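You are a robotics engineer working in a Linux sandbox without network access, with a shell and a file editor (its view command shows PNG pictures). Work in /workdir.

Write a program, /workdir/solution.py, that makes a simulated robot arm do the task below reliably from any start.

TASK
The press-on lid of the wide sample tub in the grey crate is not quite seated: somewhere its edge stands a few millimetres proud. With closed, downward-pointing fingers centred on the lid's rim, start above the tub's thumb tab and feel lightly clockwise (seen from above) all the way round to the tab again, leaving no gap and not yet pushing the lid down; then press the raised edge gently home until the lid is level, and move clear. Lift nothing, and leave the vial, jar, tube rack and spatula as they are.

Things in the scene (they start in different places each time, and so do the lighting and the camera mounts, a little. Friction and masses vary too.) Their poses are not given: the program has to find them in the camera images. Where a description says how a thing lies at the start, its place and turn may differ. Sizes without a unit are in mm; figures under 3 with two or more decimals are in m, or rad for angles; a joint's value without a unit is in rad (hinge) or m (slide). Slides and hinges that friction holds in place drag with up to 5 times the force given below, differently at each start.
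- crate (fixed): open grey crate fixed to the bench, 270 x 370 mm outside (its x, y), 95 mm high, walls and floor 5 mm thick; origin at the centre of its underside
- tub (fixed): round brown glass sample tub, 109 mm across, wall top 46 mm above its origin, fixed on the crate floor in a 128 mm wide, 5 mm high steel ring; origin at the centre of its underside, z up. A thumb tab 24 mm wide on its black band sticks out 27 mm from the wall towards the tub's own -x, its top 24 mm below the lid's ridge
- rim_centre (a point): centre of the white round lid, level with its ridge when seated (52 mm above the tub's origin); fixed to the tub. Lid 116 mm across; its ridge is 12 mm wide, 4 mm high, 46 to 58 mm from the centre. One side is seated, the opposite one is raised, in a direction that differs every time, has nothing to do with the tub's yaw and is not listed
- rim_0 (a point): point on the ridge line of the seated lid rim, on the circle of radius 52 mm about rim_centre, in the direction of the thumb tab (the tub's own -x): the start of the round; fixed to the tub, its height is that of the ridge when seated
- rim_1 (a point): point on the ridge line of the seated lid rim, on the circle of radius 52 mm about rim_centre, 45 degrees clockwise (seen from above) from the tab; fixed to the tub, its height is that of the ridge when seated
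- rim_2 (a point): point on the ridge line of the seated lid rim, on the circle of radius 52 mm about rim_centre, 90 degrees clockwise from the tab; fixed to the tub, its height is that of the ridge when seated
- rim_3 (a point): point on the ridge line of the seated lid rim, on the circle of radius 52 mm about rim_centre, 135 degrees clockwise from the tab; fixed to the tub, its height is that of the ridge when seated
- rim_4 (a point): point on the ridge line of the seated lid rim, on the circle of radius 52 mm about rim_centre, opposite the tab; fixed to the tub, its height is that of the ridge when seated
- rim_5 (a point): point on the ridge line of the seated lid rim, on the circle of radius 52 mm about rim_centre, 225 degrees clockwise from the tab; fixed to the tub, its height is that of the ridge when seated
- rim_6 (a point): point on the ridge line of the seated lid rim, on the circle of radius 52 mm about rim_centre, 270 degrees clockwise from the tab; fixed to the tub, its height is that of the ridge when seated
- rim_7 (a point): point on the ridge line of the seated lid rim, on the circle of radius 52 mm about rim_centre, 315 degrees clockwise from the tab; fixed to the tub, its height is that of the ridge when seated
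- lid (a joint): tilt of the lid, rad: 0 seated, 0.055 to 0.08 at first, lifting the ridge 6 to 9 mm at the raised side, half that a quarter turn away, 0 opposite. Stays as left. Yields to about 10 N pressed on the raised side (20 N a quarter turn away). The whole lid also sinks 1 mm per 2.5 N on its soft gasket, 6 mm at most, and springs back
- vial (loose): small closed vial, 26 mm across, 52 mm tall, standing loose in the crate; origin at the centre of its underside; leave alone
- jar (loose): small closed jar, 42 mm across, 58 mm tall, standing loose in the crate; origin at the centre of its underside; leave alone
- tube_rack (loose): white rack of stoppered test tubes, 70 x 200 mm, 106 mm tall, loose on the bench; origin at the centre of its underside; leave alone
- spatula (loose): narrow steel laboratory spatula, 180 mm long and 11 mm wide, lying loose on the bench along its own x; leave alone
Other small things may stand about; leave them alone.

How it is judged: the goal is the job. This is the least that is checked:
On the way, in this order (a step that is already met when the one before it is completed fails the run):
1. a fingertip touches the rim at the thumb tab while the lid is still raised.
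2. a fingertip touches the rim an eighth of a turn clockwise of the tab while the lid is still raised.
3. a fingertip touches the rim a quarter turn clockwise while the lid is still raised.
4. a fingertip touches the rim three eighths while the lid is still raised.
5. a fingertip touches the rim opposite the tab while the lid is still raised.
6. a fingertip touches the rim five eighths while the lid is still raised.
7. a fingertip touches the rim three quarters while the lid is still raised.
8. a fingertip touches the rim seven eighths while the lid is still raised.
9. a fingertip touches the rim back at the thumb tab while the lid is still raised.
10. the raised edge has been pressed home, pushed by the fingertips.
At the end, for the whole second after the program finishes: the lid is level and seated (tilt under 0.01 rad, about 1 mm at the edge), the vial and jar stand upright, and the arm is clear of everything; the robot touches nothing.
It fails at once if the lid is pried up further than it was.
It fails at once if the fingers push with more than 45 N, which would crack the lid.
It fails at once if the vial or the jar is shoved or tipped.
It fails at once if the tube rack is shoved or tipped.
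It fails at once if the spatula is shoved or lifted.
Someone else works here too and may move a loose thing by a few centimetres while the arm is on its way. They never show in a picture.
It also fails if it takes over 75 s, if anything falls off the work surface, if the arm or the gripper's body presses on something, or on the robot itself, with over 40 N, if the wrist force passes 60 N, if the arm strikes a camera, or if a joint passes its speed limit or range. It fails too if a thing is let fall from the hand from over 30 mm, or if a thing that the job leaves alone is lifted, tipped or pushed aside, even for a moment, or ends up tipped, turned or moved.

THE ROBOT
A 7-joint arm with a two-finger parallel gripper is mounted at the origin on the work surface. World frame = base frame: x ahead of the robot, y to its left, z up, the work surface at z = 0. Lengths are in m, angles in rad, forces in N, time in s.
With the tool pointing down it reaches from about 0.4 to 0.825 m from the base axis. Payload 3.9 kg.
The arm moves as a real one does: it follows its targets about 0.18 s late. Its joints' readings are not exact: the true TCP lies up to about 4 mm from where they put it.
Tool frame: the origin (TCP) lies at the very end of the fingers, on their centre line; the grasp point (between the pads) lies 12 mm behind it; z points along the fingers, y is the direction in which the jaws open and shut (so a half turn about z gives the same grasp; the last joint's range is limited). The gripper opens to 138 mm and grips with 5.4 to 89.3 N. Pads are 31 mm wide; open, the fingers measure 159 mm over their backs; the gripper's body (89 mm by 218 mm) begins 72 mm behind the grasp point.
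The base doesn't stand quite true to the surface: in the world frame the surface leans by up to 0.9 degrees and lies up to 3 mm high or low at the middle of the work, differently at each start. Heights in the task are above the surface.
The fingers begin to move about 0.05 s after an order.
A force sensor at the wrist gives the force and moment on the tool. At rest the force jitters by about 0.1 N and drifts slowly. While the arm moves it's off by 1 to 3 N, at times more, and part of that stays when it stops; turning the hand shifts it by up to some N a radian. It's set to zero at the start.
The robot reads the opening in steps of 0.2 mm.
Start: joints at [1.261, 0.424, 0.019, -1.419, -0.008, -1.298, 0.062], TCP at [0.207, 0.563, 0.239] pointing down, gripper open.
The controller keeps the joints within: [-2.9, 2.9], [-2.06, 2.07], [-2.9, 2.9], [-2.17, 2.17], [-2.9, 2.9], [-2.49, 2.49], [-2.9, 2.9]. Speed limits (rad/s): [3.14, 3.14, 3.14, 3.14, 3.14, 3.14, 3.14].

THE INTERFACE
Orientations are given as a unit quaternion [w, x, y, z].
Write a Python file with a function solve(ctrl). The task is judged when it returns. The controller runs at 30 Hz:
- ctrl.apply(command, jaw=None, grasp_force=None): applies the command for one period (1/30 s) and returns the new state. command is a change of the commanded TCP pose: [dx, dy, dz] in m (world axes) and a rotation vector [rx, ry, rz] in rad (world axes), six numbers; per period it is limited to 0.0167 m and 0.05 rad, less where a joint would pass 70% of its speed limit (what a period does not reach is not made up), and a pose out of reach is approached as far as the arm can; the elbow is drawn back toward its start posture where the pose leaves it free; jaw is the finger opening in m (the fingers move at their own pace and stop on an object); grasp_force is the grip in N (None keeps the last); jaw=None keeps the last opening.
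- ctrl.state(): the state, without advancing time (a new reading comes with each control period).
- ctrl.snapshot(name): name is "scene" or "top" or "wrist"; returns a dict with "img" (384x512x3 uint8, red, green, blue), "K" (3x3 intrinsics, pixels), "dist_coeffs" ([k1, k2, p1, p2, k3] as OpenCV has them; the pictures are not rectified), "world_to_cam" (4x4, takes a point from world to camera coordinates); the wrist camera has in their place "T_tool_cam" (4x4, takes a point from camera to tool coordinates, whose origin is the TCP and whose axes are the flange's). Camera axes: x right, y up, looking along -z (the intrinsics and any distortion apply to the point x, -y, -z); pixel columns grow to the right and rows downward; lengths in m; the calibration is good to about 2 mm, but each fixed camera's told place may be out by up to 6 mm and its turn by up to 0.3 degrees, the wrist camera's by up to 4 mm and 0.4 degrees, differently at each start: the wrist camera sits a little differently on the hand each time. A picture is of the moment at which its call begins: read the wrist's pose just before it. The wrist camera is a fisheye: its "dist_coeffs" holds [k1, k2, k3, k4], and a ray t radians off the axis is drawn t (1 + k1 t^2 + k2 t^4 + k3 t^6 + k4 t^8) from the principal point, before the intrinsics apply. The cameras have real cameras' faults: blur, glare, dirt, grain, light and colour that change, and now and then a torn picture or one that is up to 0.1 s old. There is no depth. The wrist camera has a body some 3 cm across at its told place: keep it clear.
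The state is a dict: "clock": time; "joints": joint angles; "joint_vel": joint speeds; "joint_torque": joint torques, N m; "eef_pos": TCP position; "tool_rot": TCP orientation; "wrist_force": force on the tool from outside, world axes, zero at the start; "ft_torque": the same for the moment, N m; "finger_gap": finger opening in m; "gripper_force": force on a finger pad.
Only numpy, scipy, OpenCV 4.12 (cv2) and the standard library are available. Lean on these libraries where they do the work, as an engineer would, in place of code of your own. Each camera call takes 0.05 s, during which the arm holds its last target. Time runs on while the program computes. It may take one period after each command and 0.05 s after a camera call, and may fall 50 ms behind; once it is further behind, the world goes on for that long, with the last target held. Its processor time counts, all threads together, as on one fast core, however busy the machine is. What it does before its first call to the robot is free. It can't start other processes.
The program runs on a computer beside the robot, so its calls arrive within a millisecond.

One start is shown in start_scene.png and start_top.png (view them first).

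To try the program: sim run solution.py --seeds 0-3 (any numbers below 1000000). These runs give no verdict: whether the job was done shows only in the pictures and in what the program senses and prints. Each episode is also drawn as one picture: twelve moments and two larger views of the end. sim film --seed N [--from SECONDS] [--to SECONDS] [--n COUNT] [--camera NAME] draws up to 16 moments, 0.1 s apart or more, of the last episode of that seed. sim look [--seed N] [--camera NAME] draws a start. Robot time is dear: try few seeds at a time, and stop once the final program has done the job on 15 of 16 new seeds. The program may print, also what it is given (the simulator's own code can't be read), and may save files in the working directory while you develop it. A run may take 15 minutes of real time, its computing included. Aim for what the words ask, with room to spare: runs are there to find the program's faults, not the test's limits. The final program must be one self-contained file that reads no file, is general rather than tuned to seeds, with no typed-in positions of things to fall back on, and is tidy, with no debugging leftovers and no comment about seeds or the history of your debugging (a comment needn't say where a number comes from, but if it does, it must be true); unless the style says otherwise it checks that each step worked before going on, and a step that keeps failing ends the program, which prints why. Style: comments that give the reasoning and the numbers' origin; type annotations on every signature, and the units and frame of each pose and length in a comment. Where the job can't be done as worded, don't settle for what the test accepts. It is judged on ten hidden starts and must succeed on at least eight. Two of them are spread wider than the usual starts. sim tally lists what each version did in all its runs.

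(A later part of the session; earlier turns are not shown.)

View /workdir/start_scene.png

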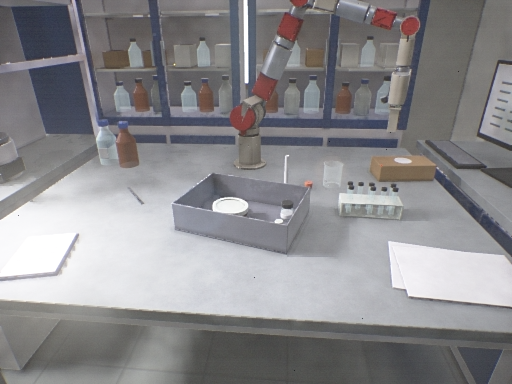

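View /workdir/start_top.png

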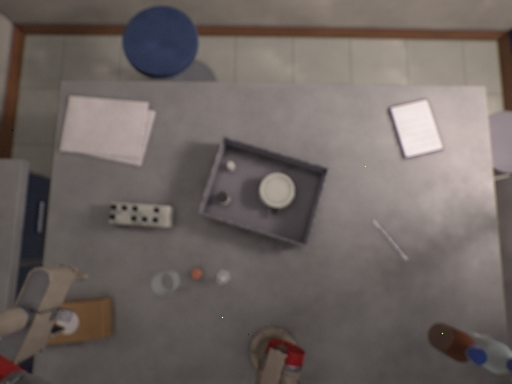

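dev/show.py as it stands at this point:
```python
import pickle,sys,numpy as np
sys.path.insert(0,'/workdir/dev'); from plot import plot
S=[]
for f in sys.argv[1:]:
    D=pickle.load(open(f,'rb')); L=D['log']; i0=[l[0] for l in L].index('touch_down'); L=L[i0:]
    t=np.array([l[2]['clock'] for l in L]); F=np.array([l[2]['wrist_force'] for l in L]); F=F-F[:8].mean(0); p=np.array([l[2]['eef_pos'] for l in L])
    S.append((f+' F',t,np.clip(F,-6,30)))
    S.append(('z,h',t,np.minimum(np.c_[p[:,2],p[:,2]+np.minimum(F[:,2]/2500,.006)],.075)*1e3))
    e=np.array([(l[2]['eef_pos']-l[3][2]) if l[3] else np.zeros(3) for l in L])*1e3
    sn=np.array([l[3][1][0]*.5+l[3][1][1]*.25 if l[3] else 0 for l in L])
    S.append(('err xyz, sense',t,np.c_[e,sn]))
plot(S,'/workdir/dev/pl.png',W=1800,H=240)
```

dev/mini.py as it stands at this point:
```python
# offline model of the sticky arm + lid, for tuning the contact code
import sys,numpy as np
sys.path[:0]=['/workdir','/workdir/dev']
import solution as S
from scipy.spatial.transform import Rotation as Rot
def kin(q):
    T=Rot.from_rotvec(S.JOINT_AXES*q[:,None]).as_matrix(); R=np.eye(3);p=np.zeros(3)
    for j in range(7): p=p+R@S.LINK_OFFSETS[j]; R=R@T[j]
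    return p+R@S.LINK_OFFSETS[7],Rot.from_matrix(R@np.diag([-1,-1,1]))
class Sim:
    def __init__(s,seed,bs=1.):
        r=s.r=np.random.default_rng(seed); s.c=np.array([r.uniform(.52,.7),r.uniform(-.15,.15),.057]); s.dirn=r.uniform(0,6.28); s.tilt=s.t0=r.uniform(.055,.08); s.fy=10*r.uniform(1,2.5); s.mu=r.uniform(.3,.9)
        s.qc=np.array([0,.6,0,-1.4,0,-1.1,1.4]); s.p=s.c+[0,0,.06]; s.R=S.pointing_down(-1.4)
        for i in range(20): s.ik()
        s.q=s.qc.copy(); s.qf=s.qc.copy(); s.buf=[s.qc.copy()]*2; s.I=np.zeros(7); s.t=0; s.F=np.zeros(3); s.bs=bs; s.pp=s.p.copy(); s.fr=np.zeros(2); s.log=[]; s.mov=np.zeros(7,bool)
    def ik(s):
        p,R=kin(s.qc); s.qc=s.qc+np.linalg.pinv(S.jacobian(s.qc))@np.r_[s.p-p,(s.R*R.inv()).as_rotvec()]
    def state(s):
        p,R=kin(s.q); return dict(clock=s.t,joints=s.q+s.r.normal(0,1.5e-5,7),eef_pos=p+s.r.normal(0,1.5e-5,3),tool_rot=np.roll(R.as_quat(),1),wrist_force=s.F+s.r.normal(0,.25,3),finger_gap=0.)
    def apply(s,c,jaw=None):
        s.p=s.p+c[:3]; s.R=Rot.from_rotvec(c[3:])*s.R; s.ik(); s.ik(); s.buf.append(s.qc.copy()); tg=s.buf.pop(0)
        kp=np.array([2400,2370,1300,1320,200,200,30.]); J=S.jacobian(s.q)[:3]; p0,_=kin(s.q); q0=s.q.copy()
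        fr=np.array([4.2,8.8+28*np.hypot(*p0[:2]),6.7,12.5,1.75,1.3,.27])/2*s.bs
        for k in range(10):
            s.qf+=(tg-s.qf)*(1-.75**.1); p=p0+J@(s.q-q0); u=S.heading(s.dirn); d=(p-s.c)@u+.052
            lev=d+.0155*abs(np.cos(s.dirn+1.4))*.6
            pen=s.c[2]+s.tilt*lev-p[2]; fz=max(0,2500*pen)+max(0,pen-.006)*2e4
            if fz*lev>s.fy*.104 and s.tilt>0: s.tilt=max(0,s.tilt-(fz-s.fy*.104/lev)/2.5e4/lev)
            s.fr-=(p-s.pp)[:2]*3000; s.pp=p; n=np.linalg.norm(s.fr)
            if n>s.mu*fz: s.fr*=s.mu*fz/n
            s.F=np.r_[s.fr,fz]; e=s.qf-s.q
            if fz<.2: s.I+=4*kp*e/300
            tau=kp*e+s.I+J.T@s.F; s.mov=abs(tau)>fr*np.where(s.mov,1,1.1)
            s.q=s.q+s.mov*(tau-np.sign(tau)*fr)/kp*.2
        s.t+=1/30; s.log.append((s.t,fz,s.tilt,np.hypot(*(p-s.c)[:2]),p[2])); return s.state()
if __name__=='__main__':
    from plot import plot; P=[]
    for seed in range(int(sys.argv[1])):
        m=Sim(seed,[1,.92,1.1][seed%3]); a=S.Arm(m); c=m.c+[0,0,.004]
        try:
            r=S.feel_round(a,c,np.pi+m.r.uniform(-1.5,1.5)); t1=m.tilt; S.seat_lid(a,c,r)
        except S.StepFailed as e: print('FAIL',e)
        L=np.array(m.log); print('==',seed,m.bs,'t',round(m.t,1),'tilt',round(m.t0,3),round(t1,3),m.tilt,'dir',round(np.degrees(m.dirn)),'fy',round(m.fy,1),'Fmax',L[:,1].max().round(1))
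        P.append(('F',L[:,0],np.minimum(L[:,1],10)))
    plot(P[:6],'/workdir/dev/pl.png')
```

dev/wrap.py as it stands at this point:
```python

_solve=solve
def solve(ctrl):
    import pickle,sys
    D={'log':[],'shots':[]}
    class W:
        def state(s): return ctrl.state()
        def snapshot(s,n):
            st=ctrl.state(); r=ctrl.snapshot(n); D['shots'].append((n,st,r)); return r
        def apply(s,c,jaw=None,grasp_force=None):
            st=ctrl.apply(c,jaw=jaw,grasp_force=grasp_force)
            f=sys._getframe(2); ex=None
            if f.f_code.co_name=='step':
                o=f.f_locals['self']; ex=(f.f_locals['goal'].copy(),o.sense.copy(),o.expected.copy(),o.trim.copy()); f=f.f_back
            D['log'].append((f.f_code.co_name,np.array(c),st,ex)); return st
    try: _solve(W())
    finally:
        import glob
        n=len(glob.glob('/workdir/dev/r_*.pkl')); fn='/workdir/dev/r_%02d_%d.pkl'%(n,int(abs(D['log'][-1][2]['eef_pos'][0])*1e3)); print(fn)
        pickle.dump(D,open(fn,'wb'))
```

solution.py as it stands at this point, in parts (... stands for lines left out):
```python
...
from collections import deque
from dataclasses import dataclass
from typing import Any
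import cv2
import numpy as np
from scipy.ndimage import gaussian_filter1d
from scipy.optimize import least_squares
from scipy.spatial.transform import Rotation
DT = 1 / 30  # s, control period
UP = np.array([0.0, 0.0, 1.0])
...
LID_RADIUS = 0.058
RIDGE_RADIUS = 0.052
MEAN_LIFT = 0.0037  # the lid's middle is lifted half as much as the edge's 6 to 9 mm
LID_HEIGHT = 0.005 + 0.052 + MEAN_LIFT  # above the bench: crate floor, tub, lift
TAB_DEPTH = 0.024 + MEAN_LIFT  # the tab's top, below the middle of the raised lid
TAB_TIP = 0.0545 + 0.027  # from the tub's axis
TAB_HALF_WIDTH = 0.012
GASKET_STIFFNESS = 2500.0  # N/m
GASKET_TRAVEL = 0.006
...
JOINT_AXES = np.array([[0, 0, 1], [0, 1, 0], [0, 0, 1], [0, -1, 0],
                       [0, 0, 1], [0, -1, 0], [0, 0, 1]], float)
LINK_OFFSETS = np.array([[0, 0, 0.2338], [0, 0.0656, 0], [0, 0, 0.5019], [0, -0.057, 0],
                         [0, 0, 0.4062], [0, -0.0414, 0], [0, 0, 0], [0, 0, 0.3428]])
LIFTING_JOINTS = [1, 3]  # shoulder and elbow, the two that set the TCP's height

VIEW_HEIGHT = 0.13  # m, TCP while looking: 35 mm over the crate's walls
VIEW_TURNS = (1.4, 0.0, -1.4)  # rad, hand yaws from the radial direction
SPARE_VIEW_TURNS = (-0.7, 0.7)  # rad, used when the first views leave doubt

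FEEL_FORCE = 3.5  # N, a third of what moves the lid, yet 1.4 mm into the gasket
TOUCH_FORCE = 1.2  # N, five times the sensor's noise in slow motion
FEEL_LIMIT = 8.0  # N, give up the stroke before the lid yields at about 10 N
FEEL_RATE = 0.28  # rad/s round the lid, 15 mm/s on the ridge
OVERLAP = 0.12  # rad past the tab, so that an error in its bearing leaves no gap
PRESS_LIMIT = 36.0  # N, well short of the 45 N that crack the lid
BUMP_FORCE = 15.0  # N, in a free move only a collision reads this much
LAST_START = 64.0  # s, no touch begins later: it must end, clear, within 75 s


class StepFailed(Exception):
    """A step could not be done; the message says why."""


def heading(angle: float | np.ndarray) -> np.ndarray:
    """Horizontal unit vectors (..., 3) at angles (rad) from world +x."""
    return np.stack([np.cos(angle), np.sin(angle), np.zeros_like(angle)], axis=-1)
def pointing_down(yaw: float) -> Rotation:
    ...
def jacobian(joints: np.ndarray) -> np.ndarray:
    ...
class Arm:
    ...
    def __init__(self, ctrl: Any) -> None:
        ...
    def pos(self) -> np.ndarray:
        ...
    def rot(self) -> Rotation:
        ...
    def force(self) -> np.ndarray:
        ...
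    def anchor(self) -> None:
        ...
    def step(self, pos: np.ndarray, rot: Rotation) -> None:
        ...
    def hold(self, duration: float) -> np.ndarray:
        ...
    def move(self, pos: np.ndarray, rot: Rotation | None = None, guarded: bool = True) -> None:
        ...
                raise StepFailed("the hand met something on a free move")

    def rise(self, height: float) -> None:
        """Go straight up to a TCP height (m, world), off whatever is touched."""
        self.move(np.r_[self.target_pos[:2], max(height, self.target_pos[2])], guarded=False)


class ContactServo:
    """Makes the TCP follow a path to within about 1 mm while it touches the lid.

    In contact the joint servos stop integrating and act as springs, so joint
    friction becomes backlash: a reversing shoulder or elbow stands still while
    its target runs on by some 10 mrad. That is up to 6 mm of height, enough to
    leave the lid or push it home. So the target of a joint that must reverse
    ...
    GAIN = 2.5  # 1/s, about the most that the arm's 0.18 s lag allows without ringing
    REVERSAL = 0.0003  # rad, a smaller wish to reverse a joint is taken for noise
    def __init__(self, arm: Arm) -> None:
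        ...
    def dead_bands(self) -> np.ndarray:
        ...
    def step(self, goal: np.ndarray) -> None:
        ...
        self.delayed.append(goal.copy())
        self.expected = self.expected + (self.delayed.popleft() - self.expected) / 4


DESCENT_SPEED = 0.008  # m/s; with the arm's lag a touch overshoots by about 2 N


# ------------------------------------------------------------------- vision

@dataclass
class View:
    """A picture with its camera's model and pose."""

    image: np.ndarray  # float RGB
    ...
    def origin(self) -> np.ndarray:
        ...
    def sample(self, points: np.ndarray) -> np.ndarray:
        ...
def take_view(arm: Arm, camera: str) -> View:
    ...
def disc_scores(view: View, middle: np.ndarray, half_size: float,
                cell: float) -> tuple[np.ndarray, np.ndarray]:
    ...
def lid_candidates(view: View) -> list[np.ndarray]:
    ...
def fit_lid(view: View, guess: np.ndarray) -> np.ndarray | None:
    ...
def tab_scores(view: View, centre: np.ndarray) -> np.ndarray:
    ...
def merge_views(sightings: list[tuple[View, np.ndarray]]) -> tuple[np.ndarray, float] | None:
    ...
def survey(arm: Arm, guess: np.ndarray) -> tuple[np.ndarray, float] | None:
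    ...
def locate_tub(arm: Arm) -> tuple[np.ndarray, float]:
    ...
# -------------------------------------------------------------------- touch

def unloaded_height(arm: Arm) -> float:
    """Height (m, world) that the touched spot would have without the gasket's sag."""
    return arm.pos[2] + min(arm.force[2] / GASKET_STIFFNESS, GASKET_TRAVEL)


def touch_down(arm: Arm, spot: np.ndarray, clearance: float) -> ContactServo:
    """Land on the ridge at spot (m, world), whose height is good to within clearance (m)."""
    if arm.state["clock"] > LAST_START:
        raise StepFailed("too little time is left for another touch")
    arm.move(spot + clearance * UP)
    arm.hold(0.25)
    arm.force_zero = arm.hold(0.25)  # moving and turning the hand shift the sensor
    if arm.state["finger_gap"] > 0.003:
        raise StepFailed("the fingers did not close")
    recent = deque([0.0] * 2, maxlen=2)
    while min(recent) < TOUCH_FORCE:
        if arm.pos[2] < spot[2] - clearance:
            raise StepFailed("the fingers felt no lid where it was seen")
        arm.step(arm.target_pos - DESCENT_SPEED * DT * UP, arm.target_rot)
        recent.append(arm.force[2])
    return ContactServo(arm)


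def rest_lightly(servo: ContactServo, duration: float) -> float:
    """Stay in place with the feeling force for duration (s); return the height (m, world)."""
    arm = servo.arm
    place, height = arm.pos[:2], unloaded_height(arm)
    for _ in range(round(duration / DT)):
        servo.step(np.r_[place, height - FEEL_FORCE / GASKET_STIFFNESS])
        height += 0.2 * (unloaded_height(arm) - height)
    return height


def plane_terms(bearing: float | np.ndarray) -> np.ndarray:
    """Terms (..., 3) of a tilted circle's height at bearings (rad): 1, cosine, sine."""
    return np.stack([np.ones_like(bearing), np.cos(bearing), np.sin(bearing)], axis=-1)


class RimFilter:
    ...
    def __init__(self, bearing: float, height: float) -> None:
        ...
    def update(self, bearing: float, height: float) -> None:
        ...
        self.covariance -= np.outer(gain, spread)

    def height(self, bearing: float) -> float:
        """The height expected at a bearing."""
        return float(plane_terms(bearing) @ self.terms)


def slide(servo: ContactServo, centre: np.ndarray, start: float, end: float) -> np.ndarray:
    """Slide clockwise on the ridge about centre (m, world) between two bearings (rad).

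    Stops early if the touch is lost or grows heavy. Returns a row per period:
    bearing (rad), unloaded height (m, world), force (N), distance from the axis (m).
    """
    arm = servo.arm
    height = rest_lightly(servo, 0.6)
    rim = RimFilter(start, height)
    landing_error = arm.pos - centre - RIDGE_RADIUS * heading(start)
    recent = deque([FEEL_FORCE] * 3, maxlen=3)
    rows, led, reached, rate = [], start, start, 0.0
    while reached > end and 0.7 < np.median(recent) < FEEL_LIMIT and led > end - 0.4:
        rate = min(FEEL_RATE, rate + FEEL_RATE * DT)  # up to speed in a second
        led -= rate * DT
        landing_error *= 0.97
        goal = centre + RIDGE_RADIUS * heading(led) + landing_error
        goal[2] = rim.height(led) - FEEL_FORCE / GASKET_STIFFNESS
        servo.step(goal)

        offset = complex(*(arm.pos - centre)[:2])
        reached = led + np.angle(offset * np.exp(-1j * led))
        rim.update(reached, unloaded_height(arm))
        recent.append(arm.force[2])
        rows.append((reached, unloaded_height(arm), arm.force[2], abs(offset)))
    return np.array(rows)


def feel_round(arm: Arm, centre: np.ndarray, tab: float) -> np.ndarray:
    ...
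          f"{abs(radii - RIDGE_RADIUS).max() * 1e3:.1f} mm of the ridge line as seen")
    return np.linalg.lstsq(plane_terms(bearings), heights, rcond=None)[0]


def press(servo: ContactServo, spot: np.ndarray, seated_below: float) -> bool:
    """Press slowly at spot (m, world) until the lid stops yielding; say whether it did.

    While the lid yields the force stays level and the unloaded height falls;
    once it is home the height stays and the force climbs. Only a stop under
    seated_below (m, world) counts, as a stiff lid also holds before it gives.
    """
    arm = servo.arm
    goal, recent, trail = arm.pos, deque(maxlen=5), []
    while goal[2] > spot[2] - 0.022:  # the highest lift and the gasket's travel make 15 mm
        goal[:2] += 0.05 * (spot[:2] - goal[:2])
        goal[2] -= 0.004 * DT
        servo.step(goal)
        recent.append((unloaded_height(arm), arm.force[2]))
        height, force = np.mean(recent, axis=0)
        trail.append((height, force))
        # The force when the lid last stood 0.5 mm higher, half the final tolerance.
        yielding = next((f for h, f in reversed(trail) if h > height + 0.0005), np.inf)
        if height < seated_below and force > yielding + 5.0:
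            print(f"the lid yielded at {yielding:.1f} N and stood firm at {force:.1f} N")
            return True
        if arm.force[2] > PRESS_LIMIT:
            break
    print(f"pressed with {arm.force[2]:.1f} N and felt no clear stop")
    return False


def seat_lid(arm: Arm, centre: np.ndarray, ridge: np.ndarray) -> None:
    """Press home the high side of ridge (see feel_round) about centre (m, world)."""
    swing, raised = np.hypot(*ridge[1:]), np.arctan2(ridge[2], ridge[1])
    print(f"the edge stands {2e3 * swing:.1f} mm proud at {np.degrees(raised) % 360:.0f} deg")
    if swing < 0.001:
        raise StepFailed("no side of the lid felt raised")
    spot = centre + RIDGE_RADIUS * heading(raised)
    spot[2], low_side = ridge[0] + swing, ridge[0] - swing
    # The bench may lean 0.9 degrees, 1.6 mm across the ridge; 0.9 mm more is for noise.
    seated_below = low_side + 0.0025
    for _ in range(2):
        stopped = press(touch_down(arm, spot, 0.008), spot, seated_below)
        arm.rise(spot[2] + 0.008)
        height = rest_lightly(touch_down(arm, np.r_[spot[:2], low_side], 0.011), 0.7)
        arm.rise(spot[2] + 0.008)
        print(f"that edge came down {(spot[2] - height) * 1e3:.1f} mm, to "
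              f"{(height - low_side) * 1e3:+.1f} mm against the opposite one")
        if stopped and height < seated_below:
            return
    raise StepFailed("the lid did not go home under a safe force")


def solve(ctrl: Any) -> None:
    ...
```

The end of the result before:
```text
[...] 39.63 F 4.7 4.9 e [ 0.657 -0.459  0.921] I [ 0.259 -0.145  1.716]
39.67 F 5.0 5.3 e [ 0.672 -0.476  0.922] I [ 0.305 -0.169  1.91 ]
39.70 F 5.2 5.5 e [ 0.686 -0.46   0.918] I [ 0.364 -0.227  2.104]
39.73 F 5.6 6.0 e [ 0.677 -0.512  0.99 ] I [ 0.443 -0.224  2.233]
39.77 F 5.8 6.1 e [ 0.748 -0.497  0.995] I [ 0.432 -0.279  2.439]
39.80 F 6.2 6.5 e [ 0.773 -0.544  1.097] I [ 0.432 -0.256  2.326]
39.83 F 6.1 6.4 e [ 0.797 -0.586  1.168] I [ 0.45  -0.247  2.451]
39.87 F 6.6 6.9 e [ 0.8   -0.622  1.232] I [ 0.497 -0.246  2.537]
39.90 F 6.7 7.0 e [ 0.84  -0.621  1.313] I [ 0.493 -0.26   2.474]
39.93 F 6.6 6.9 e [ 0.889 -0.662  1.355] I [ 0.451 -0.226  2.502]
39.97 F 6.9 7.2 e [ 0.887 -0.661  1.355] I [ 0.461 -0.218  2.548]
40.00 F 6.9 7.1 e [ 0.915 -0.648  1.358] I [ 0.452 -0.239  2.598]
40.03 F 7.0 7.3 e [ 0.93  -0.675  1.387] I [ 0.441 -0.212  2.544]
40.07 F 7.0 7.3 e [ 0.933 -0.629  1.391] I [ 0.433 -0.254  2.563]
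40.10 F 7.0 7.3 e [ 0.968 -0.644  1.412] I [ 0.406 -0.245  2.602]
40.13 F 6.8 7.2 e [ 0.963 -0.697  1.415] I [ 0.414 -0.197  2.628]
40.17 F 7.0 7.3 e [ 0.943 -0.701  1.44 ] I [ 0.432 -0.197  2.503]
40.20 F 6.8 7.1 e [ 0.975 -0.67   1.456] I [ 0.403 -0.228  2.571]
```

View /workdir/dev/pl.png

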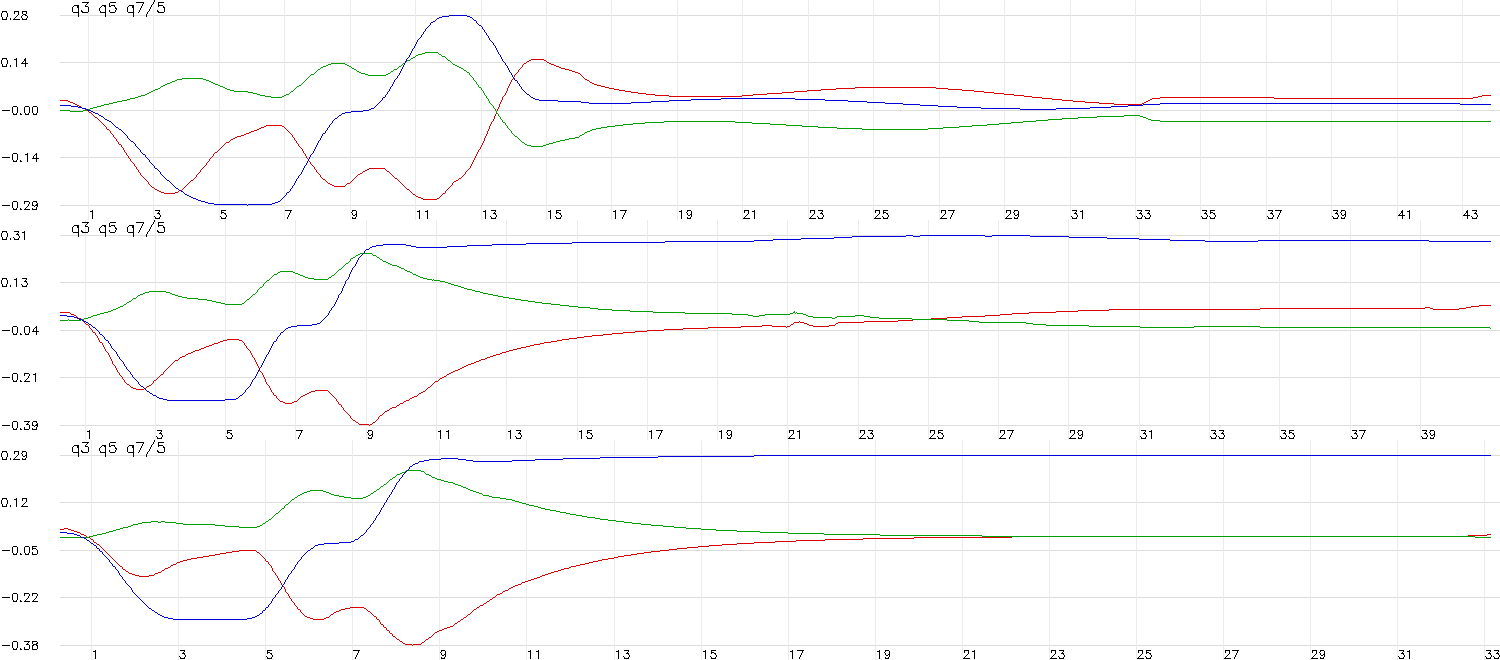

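```bash
cd /workdir; python3 - <<'E'
s=open('solution.py').read()
def rep(a,b):
    global s
    assert s.count(a)==1,a
    s=s.replace(a,b)
def between(a,b,new):
    global s
    i=s.index(a); j=s.index(b,i); s=s[:i]+new+s[j:]
between('VIEW_TURNS =','FEEL_LIMIT','''# Hand yaws (rad) from the radial direction. A turn of the hand swings the elbow
# aside, and its slow drift back would spoil a light touch; turning there and
# part of the way back leaves almost none.
VIEW_TURNS = (1.3, -0.8, 0.0)
SPARE_VIEW_TURNS = (0.9, -0.4, 0.1)  # used when the first views leave doubt

DESCENT_SPEED = 0.007  # m/s; with the arm's lag a touch overshoots by under 2 N
FEEL_FORCE = 3.0  # N, under a third of what moves the lid, yet 1.2 mm into the gasket
TOUCH_FORCE = 1.0  # N, four times the sensor's noise in slow motion
''')
between('class ContactServo','# ------------------------------------------------------------------- vision','''class FineServo:
    """Makes the TCP follow a slow path to within about half a millimetre in height.

    The shoulder and elbow have so much dry friction that, on reversing, each
    stands still until its servo has wound the torque across the friction band.
    They break free at different times, which on a level circle throws the TCP
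    3 mm up or down: enough to leave the lid or to push it home. So a joint that
    is about to move is preloaded, by a brief offset of its target, to just
    short of breaking free. The preload alone moves nothing.
    """

    STIFFNESS = np.array([2370.0, 1320.0])  # N m/rad of the two servos, from logged torques
    INTEGRAL_RATE = 4.0  # 1/s at which they take over an offset, from the same logs
    FREEZE_FORCE = 6.0  # N; they were seen not to integrate above this load

    def __init__(self, arm: Arm) -> None:
        self.arm = arm
        self.rot = arm.target_rot
        self.trim = np.zeros(3)  # m, world: takes up any error left by Arm.anchor
        self.offset = np.zeros(2)  # rad, added to the two joints' targets
        self.pending = np.zeros(2)  # N m of preload ordered but not yet in the readings
        self.band_middle = np.full(2, np.nan)  # N m; unknown until a joint has moved
        self.history: deque[np.ndarray] = deque(maxlen=5)  # the two joints' angles, rad
        # The arm's lag as logged: two periods' delay, then a quarter of the gap per period.
        self.delayed = deque([arm.pos] * 2)
        self.expected = arm.pos
        self.first_rot = arm.rot

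    def preload(self, jac: np.ndarray, goal: np.ndarray) -> np.ndarray:
        """Torque (N m) to add to shoulder and elbow on the way to goal (m, world)."""
        arm = self.arm
        torque = (arm.state["joint_torque"] + arm.force @ jac[:3])[LIFTING_JOINTS]
        # Half the logged torque swing on reversal; the shoulder's grows with the reach.
        friction = np.array([4.4 + 14 * np.hypot(*arm.pos[:2]), 6.25])

        # A turning joint is at one edge of its band, which shows where the middle is.
        self.history.append(np.asarray(arm.state["joints"])[LIFTING_JOINTS])
        turned = self.history[-1] - self.history[0]
        latest = self.history[-1] - self.history[max(len(self.history) - 2, 0)]
        turning = (abs(turned) > 0.0005) & (latest * np.sign(turned) > 0.0001)
        self.band_middle[turning] = (torque - np.sign(turned) * friction)[turning]

        error = np.r_[goal - arm.pos, (self.first_rot * arm.rot.inv()).as_rotvec()]
        wish = (np.linalg.pinv(jac) @ error)[LIFTING_JOINTS]
        sense = np.sign(wish) * (abs(wish) > 0.0002)
        lacking = 0.8 * friction - sense * (torque + self.pending - self.band_middle)
        return sense * np.maximum(np.nan_to_num(lacking), 0)

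    def step(self, goal: np.ndarray) -> None:
        """Drive the TCP toward goal (m, world) for one period."""
        arm = self.arm
        jac = jacobian(np.asarray(arm.state["joints"]))
        # At most 12 N m a period keeps the command inside the controller's step limit.
        extra = np.clip(self.preload(jac, goal), -12, 12)
        self.offset += extra / self.STIFFNESS
        self.trim += 0.7 * DT * (self.expected - arm.pos)
        shift = jac[:, LIFTING_JOINTS] @ self.offset
        arm.step(goal + self.trim + shift[:3], Rotation.from_rotvec(shift[3:]) * self.rot)

        self.pending = 0.72 * (self.pending + extra)  # torque follows 2.5 periods late
        if np.linalg.norm(arm.force) < self.FREEZE_FORCE:
            self.offset *= 1 - self.INTEGRAL_RATE * DT
        self.delayed.append(goal.copy())
        self.expected = self.expected + (self.delayed.popleft() - self.expected) / 4


''')
between('def touch_down','def plane_terms','''def touch_down(arm: Arm, spot: np.ndarray, clearance: float) -> FineServo:
    """Land on the ridge at spot (m, world), whose height is good to within clearance (m)."""
    if arm.state["clock"] > LAST_START:
        raise StepFailed("too little time is left for another touch")
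    goal = spot + clearance * UP
    arm.move(goal)
    arm.hold(0.25)
    arm.force_zero = arm.hold(0.25)  # moving and turning the hand shift the sensor
    if arm.state["finger_gap"] > 0.003:
        raise StepFailed("the fingers did not close")
    servo = FineServo(arm)
    recent = deque([0.0] * 2, maxlen=2)
    while min(recent) < TOUCH_FORCE:
        if goal[2] < spot[2] - clearance:
            raise StepFailed("the fingers felt no lid where it was seen")
        goal[2] -= DESCENT_SPEED * DT
        servo.step(goal)
        recent.append(arm.force[2])
    return servo


def rest_lightly(servo: FineServo, duration: float) -> float:
    """Stay in place with the feeling force for duration (s); return the height (m, world)."""
    arm = servo.arm
    place, height = servo.expected[:2], unloaded_height(arm)
    for _ in range(round(duration / DT)):
        servo.step(np.r_[place, height - FEEL_FORCE / GASKET_STIFFNESS])
        height += 0.2 * (unloaded_height(arm) - height)
    return height


''')
rep('def slide(servo: ContactServo','def slide(servo: FineServo')
rep("    landing_error = arm.pos - centre - RIDGE_RADIUS * heading(start)\n","")
rep("        landing_error *= 0.97\n","")
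rep(" + landing_error","")
rep("0.7 < np.median","0.5 < np.median")
between('def press','    While the lid yields','''def press(arm: Arm, seated_below: float) -> bool:
    """Press on from a touch, slowly, until the lid stops yielding; say whether it did.

''')
between('    arm = servo.arm\n    goal, recent, trail','        recent.append((unl','''    recent, trail = deque(maxlen=5), []
    # The highest lift, the gasket's travel and the arm's give make 24 mm.
    for _ in range(round(0.03 / (PRESS_SPEED * DT))):
        arm.step(arm.target_pos - PRESS_SPEED * DT * UP, arm.target_rot)
''')
rep("PRESS_LIMIT = 36","PRESS_SPEED = 0.004  # m/s; the force then climbs by at most 17 N/s\nPRESS_LIMIT = 36")
rep("        stopped = press(touch_down(arm, spot, 0.008), spot, seated_below)\n        arm.rise(spot[2] + 0.008)","        touch_down(arm, spot, 0.009)\n        stopped = press(arm, seated_below)\n        arm.rise(spot[2] + 0.004)")
rep("np.r_[spot[:2], low_side], 0.011), 0.7)\n        arm.rise(spot[2] + 0.008)","np.r_[spot[:2], low_side], 0.012), 0.7)\n        arm.rise(spot[2] + 0.009)")
open('solution.py','w').write(s)

m=open('dev/mini.py').read()
m=m.replace("finger_gap=0.)","finger_gap=0.,joint_torque=s.tq+[0,-33,0,11,0,0,0])").replace("s.log=[];","s.log=[]; s.tq=np.zeros(7); s.qa=s.qc.copy(); s.qb=s.qc.copy();")
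m=m.replace("s.qf+=(tg-s.qf)*(1-.75**.1);","s.qa+=((s.qc if k>=7 else s.buf[0])-s.qa)*.045; s.qf+=(s.qa-s.qf)*.038;")
m=m.replace("if fz<.2:","if np.linalg.norm(s.F)<5.7:").replace("tau=kp*e+s.I+J.T@s.F","tau=kp*(s.qa-s.q)+s.I+J.T@s.F")
m=m.replace("s.q=s.q+s.mov*(tau-np.sign(tau)*fr)/kp*.2","dq=s.mov*(tau-np.sign(tau)*fr)/kp*.038; s.tq=tau-J.T@s.F-dq*kp/.038; s.q=s.q+dq")
m=m.replace("r.uniform(.3,.9)","r.uniform(.7,1.3)").replace("-1.1,1.4]","-1.1,0]").replace("pointing_down(-1.4)","pointing_down(0.)").replace("s.dirn+1.4","s.dirn")
open('dev/mini.py','w').write(m)
w=open('dev/wrap.py').read().replace("o.sense.copy()","o.offset.copy()*100"); open('dev/wrap.py','w').write(w)
E
python3 dev/mini.py 6
```

View /workdir/dev/pl.png

```text
the light touch broke off 337 deg from the tab
felt round with 0.3 to 5.9 N, within 2.4 mm of the ridge line as seen
the edge stands 5.8 mm proud at 15 deg
the lid yielded at 20.8 N and stood firm at 25.9 N
that edge came down 6.3 mm, to -0.5 mm against the opposite one
== 0 1 t 47.0 tilt 0.055 0.055 0 dir 15 fy 22.2 Fmax 27.1
the light touch broke off 218 deg from the tab
felt round with 0.3 to 5.9 N, within 1.4 mm of the ridge line as seen
the edge stands 8.2 mm proud at 52 deg
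the lid yielded at 14.3 N and stood firm at 19.7 N
that edge came down 8.6 mm, to -0.4 mm against the opposite one
== 1 0.92 t 45.7 tilt 0.079 0.079 0 dir 52 fy 14.7 Fmax 20.7
felt round with 0.6 to 5.4 N, within 2.4 mm of the ridge line as seen
the edge stands 6.0 mm proud at 293 deg
the lid yielded at 18.7 N and stood firm at 23.7 N
that edge came down 6.1 mm, to -0.1 mm against the opposite one
== 2 1.1 t 40.1 tilt 0.057 0.057 0 dir 293 fy 19.0 Fmax 25.4
felt round with 1.9 to 4.2 N, within 0.9 mm of the ridge line as seen
the edge stands 7.2 mm proud at 288 deg
the lid yielded at 11.3 N and stood firm at 16.8 N
that edge came down 7.5 mm, to -0.2 mm against the opposite one
== 3 1 t 40.0 tilt 0.07 0.07 0 dir 288 fy 11.4 Fmax 18.8
the light touch broke off 280 deg from the tab
felt round with 0.3 to 5.9 N, within 1.8 mm of the ridge line as seen
the edge stands 6.0 mm proud at 351 deg
the lid yielded at 18.0 N and stood firm at 23.3 N
that edge came down 6.5 mm, to -0.5 mm against the opposite one
== 4 0.92 t 46.4 tilt 0.057 0.057 0 dir 351 fy 19.1 Fmax 24.4
the light touch broke off 171 deg from the tab
felt round with 0.2 to 6.1 N, within 1.5 mm of the ridge line as seen
the edge stands 6.6 mm proud at 186 deg
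the lid yielded at 10.3 N and stood firm at 15.5 N
that edge came down 7.0 mm, to -0.5 mm against the opposite one
== 5 1.1 t 45.3 tilt 0.062 0.062 0 dir 185 fy 10.8 Fmax 17.3
```

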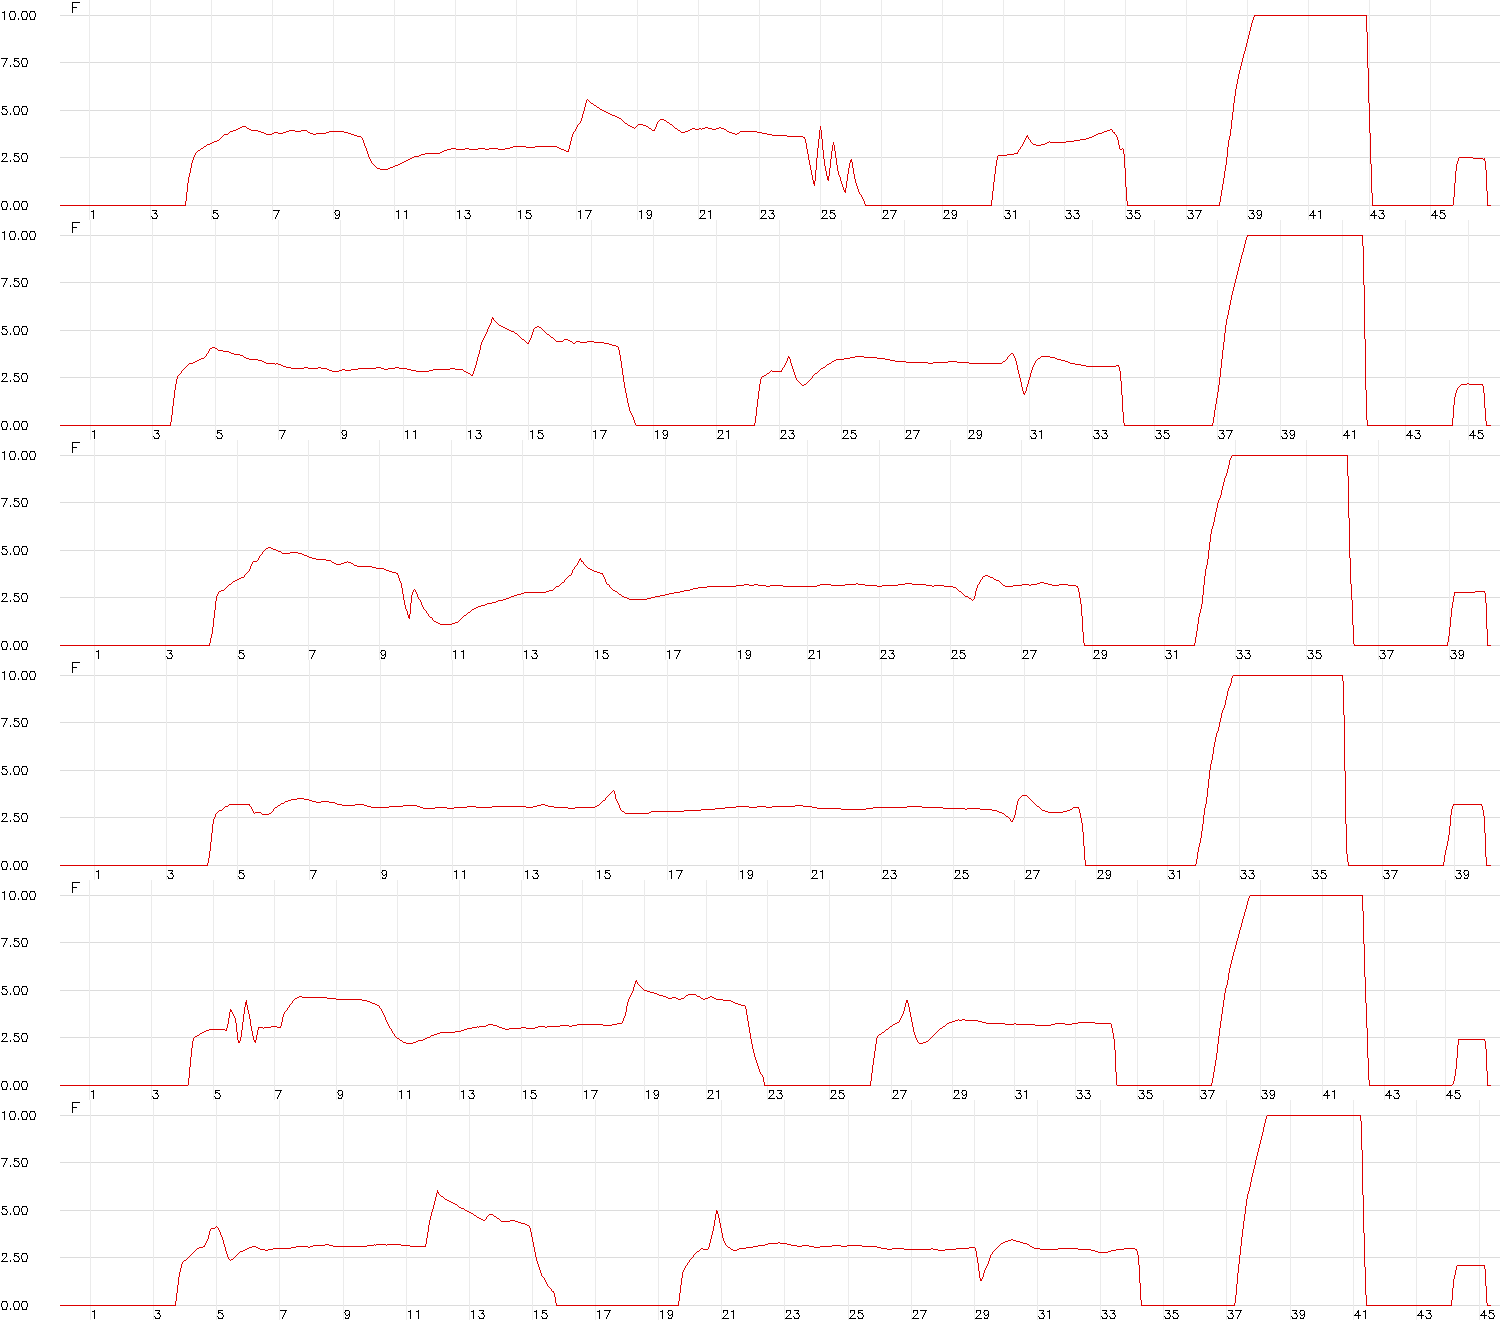

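```bash
cd /workdir; python3 - <<'E'
s=open('solution.py').read()
def rep(a,b):
    global s
    assert s.count(a)==1,a
    s=s.replace(a,b)
rep('''        if np.linalg.norm(arm.force) < self.FREEZE_FORCE:
            self.offset *= 1 - self.INTEGRAL_RATE * DT
''','')
rep('''        self.trim += 0.7 * DT * (self.expected - arm.pos)
''','''        if np.linalg.norm(arm.force) < self.FREEZE_FORCE:
            self.offset *= 1 - self.INTEGRAL_RATE * DT
            self.trim += TRIM * DT * np.clip(self.expected - arm.pos, -CLIP, CLIP)
        else:
            self.offset += GAIN * DT * self.joint_error(jac, self.expected)
''')
rep('''        error = np.r_[goal - arm.pos, (self.first_rot * arm.rot.inv()).as_rotvec()]
        wish = (np.linalg.pinv(jac) @ error)[LIFTING_JOINTS]
''','''        wish = self.joint_error(jac, goal)
''')
rep('''    def preload(''','''    def joint_error(self, jac: np.ndarray, goal: np.ndarray) -> np.ndarray:
        """How far (rad) shoulder and elbow must turn to put the TCP at goal (m, world)."""
        twist = (self.first_rot * self.arm.rot.inv()).as_rotvec()
        return (np.linalg.pinv(jac) @ np.r_[goal - self.arm.pos, twist])[LIFTING_JOINTS]

    def preload(''')
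rep("0.8 * friction","PRE * friction"); rep("> 0.0002)","> THR)")
rep("class StepFailed","TRIM,CLIP,GAIN,PRE,THR=.7,.0003,2.5,.85,.0002\n\n\nclass StepFailed")
open('solution.py','w').write(s)
m=open('dev/mini.py').read().replace("np.linalg.norm(s.F)<5.7","(np.linalg.norm(s.F) if s.mode else fz)<s.thr").replace("s.log=[];","s.log=[]; s.mode=seed%2; s.thr=[5,5.5,5,6,5.8,5.8][seed%6];")
open('dev/mini.py','w').write(m)
E
cat > dev/tune.py <<'E'
import sys,io,contextlib,numpy as np
sys.path[:0]=['/workdir/dev']
from mini import *
from multiprocessing import Pool
def one(a):
    seed,P=a
    for k,v in P.items():
        setattr(S.FineServo if k=='FREEZE_FORCE' else S,k,v)
    m=Sim(seed,[1,.95,1.05,1,1][seed%5]); a=S.Arm(m); c=m.c+[0,0,.004]; tab=np.pi+m.r.uniform(-1.5,1.5)
    sv=S.touch_down(a,c+.052*S.heading(tab),.016); r=S.slide(sv,c,tab,tab-6.4); F=np.array(m.log)[-len(r):,1]
    return r[-1,0]>tab-6.4,F.min(),F.max(),abs(r[:,3]-.052).max()*1e3
if __name__=='__main__':
    base=dict(TRIM=.7,CLIP=.0003,GAIN=2.5,PRE=.85,THR=.0002,FEEL_FORCE=2.7,FREEZE_FORCE=5.5,FEEL_RATE=.28)
    with Pool(4) as p:
        for d in eval(sys.argv[1]):
            r=np.array(p.map(one,[(s,{**base,**d}) for s in range(24)])); print(d,'breaks',r[:,0].sum(),'min',np.percentile(r[:,1],[0,20,50]).round(1),'max',np.percentile(r[:,2],[50,80,100]).round(1),'rad',r[:,3].max().round(1),flush=True)
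E
export OMP_NUM_THREADS=1 OPENBLAS_NUM_THREADS=1; python3 dev/tune.py "[{},dict(PRE=.95),dict(PRE=.7),dict(PRE=-5),dict(THR=.0001),dict(THR=.0004),dict(FEEL_RATE=.22),dict(FEEL_FORCE=3.2),dict(FREEZE_FORCE=6.2),dict(TRIM=.3),dict(GAIN=1.2)]"
```

```text
{} breaks 0.0 min [1.  1.3 1.7] max [4.2 4.5 5.4] rad 2.0
{'PRE': 0.95} breaks 0.0 min [1.1 1.4 1.8] max [4.1 4.4 5.1] rad 1.8
{'PRE': 0.7} breaks 0.0 min [0.8 1.1 1.5] max [4.6 4.9 5.9] rad 1.8
{'PRE': -5} breaks 21.0 min [0.  0.6 1.5] max [8.3 8.7 8.9] rad 2.2
{'THR': 0.0001} breaks 0.0 min [0.9 1.4 1.8] max [4.1 4.4 5.2] rad 1.7
{'THR': 0.0004} breaks 0.0 min [0.6 1.1 1.5] max [4.5 5.  5.6] rad 2.0
{'FEEL_RATE': 0.22} breaks 0.0 min [1.  1.5 1.7] max [4.2 4.7 5.1] rad 1.9
{'FEEL_FORCE': 3.2} breaks 0.0 min [1.2 1.5 2. ] max [4.8 5.3 7.4] rad 8.3
{'FREEZE_FORCE': 6.2} breaks 0.0 min [1.  1.3 1.7] max [4.3 4.7 5.7] rad 4.0
{'TRIM': 0.3} breaks 0.0 min [0.9 1.4 1.6] max [4.2 4.5 5.4] rad 1.6
{'GAIN': 1.2} breaks 0.0 min [0.9 1.2 1.7] max [4.2 4.6 5.7] rad 1.6
```

```bash
cd /workdir; python3 - <<'E'
s=open('solution.py').read()
def rep(a,b):
    global s
    assert s.count(a)==1,a
    s=s.replace(a,b)
rep("self.offset = np.zeros(2)  # rad, added to the two joints' targets","self.offset = np.zeros(7)  # rad, added to the joints' targets")
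rep("How far (rad) shoulder and elbow must","How far (rad) each joint must")
rep("return (np.linalg.pinv(jac) @ np.r_[goal - self.arm.pos, twist])[LIFTING_JOINTS]","return np.linalg.pinv(jac) @ np.r_[goal - self.arm.pos, twist]")
rep("wish = self.joint_error(jac, goal)","wish = self.joint_error(jac, goal)[LIFTING_JOINTS]")
rep("self.offset += extra /","self.offset[LIFTING_JOINTS] += extra /")
rep("shift = jac[:, LIFTING_JOINTS] @","shift = jac @")
rep(".7,.0003,2.5,.85,.0002",".7,.0003,2.,.9,.00015"); rep("FREEZE_FORCE = 6.0","FREEZE_FORCE = 5.6"); rep("FEEL_FORCE = 3.0","FEEL_FORCE = 2.8")
open('solution.py','w').write(s)
E
sed -i 's/GAIN=2.5,PRE=.85,THR=.0002,FEEL_FORCE=2.7,FREEZE_FORCE=5.5/GAIN=2.,PRE=.9,THR=.00015,FEEL_FORCE=2.8,FREEZE_FORCE=5.6/' dev/tune.py
sed -i 's/o.offset.copy()/o.offset[[1,3]]/' dev/wrap.py
OMP_NUM_THREADS=1 python3 dev/tune.py "[{},dict(FEEL_FORCE=3.3)]"; mkdir -p dev/old; mv dev/r_* dev/old/;  cat solution.py dev/wrap.py > dev/logged.py; sim run dev/logged.py --seeds 9,0; python3 dev/show.py dev/r_*.pkl
```

View /workdir/dev/pl.png

```text
{} breaks 0.0 min [0.9 1.4 1.8] max [4.2 4.5 5.3] rad 1.7
{'FEEL_FORCE': 3.3} breaks 0.0 min [1.4 1.6 2. ] max [4.8 5.4 5.7] rad 3.3
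seed 9: ran (26.21 s, 0.14 s of it while the program computed)
  peaks (forces smoothed over 0.04 s; joint_speed as a share of its limit): {'wrist_N': 2.83, 'joint_speed': 0.4}
  printed:
    3 views agree on the centre to 0.4 mm; the tab, at 199 deg, scores 4.4 times the next best
    the light touch broke off 3 deg from the tab
    the light touch broke off 0 deg from the tab
    the light touch broke off 8 deg from the tab
    stopped: the fingers could not keep a light touch on the rim
    /workdir/dev/r_00_597.pkl
seed 0: ran (51.85 s, 0.15 s of it while the program computed)
  peaks (forces smoothed over 0.04 s; joint_speed as a share of its limit): {'wrist_N': 17.5, 'joint_speed': 0.41}
  printed:
    3 views agree on the centre to 1.7 mm; the tab, at 182 deg, scores 3.4 times the next best
    felt round with 1.3 to 4.0 N, within 2.7 mm of the ridge line as seen
    the edge stands 7.4 mm proud at 176 deg
    the lid yielded at 10.0 N and stood firm at 15.5 N
    that edge came down 8.3 mm, to -1.0 mm against the opposite one
    the lid is seated
    /workdir/dev/r_01_569.pkl
seed 0 drawn, picture: /workdir/pics/film_8_0.png
seed 9 drawn, picture: /workdir/pics/film_8_9.png
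2 run
```

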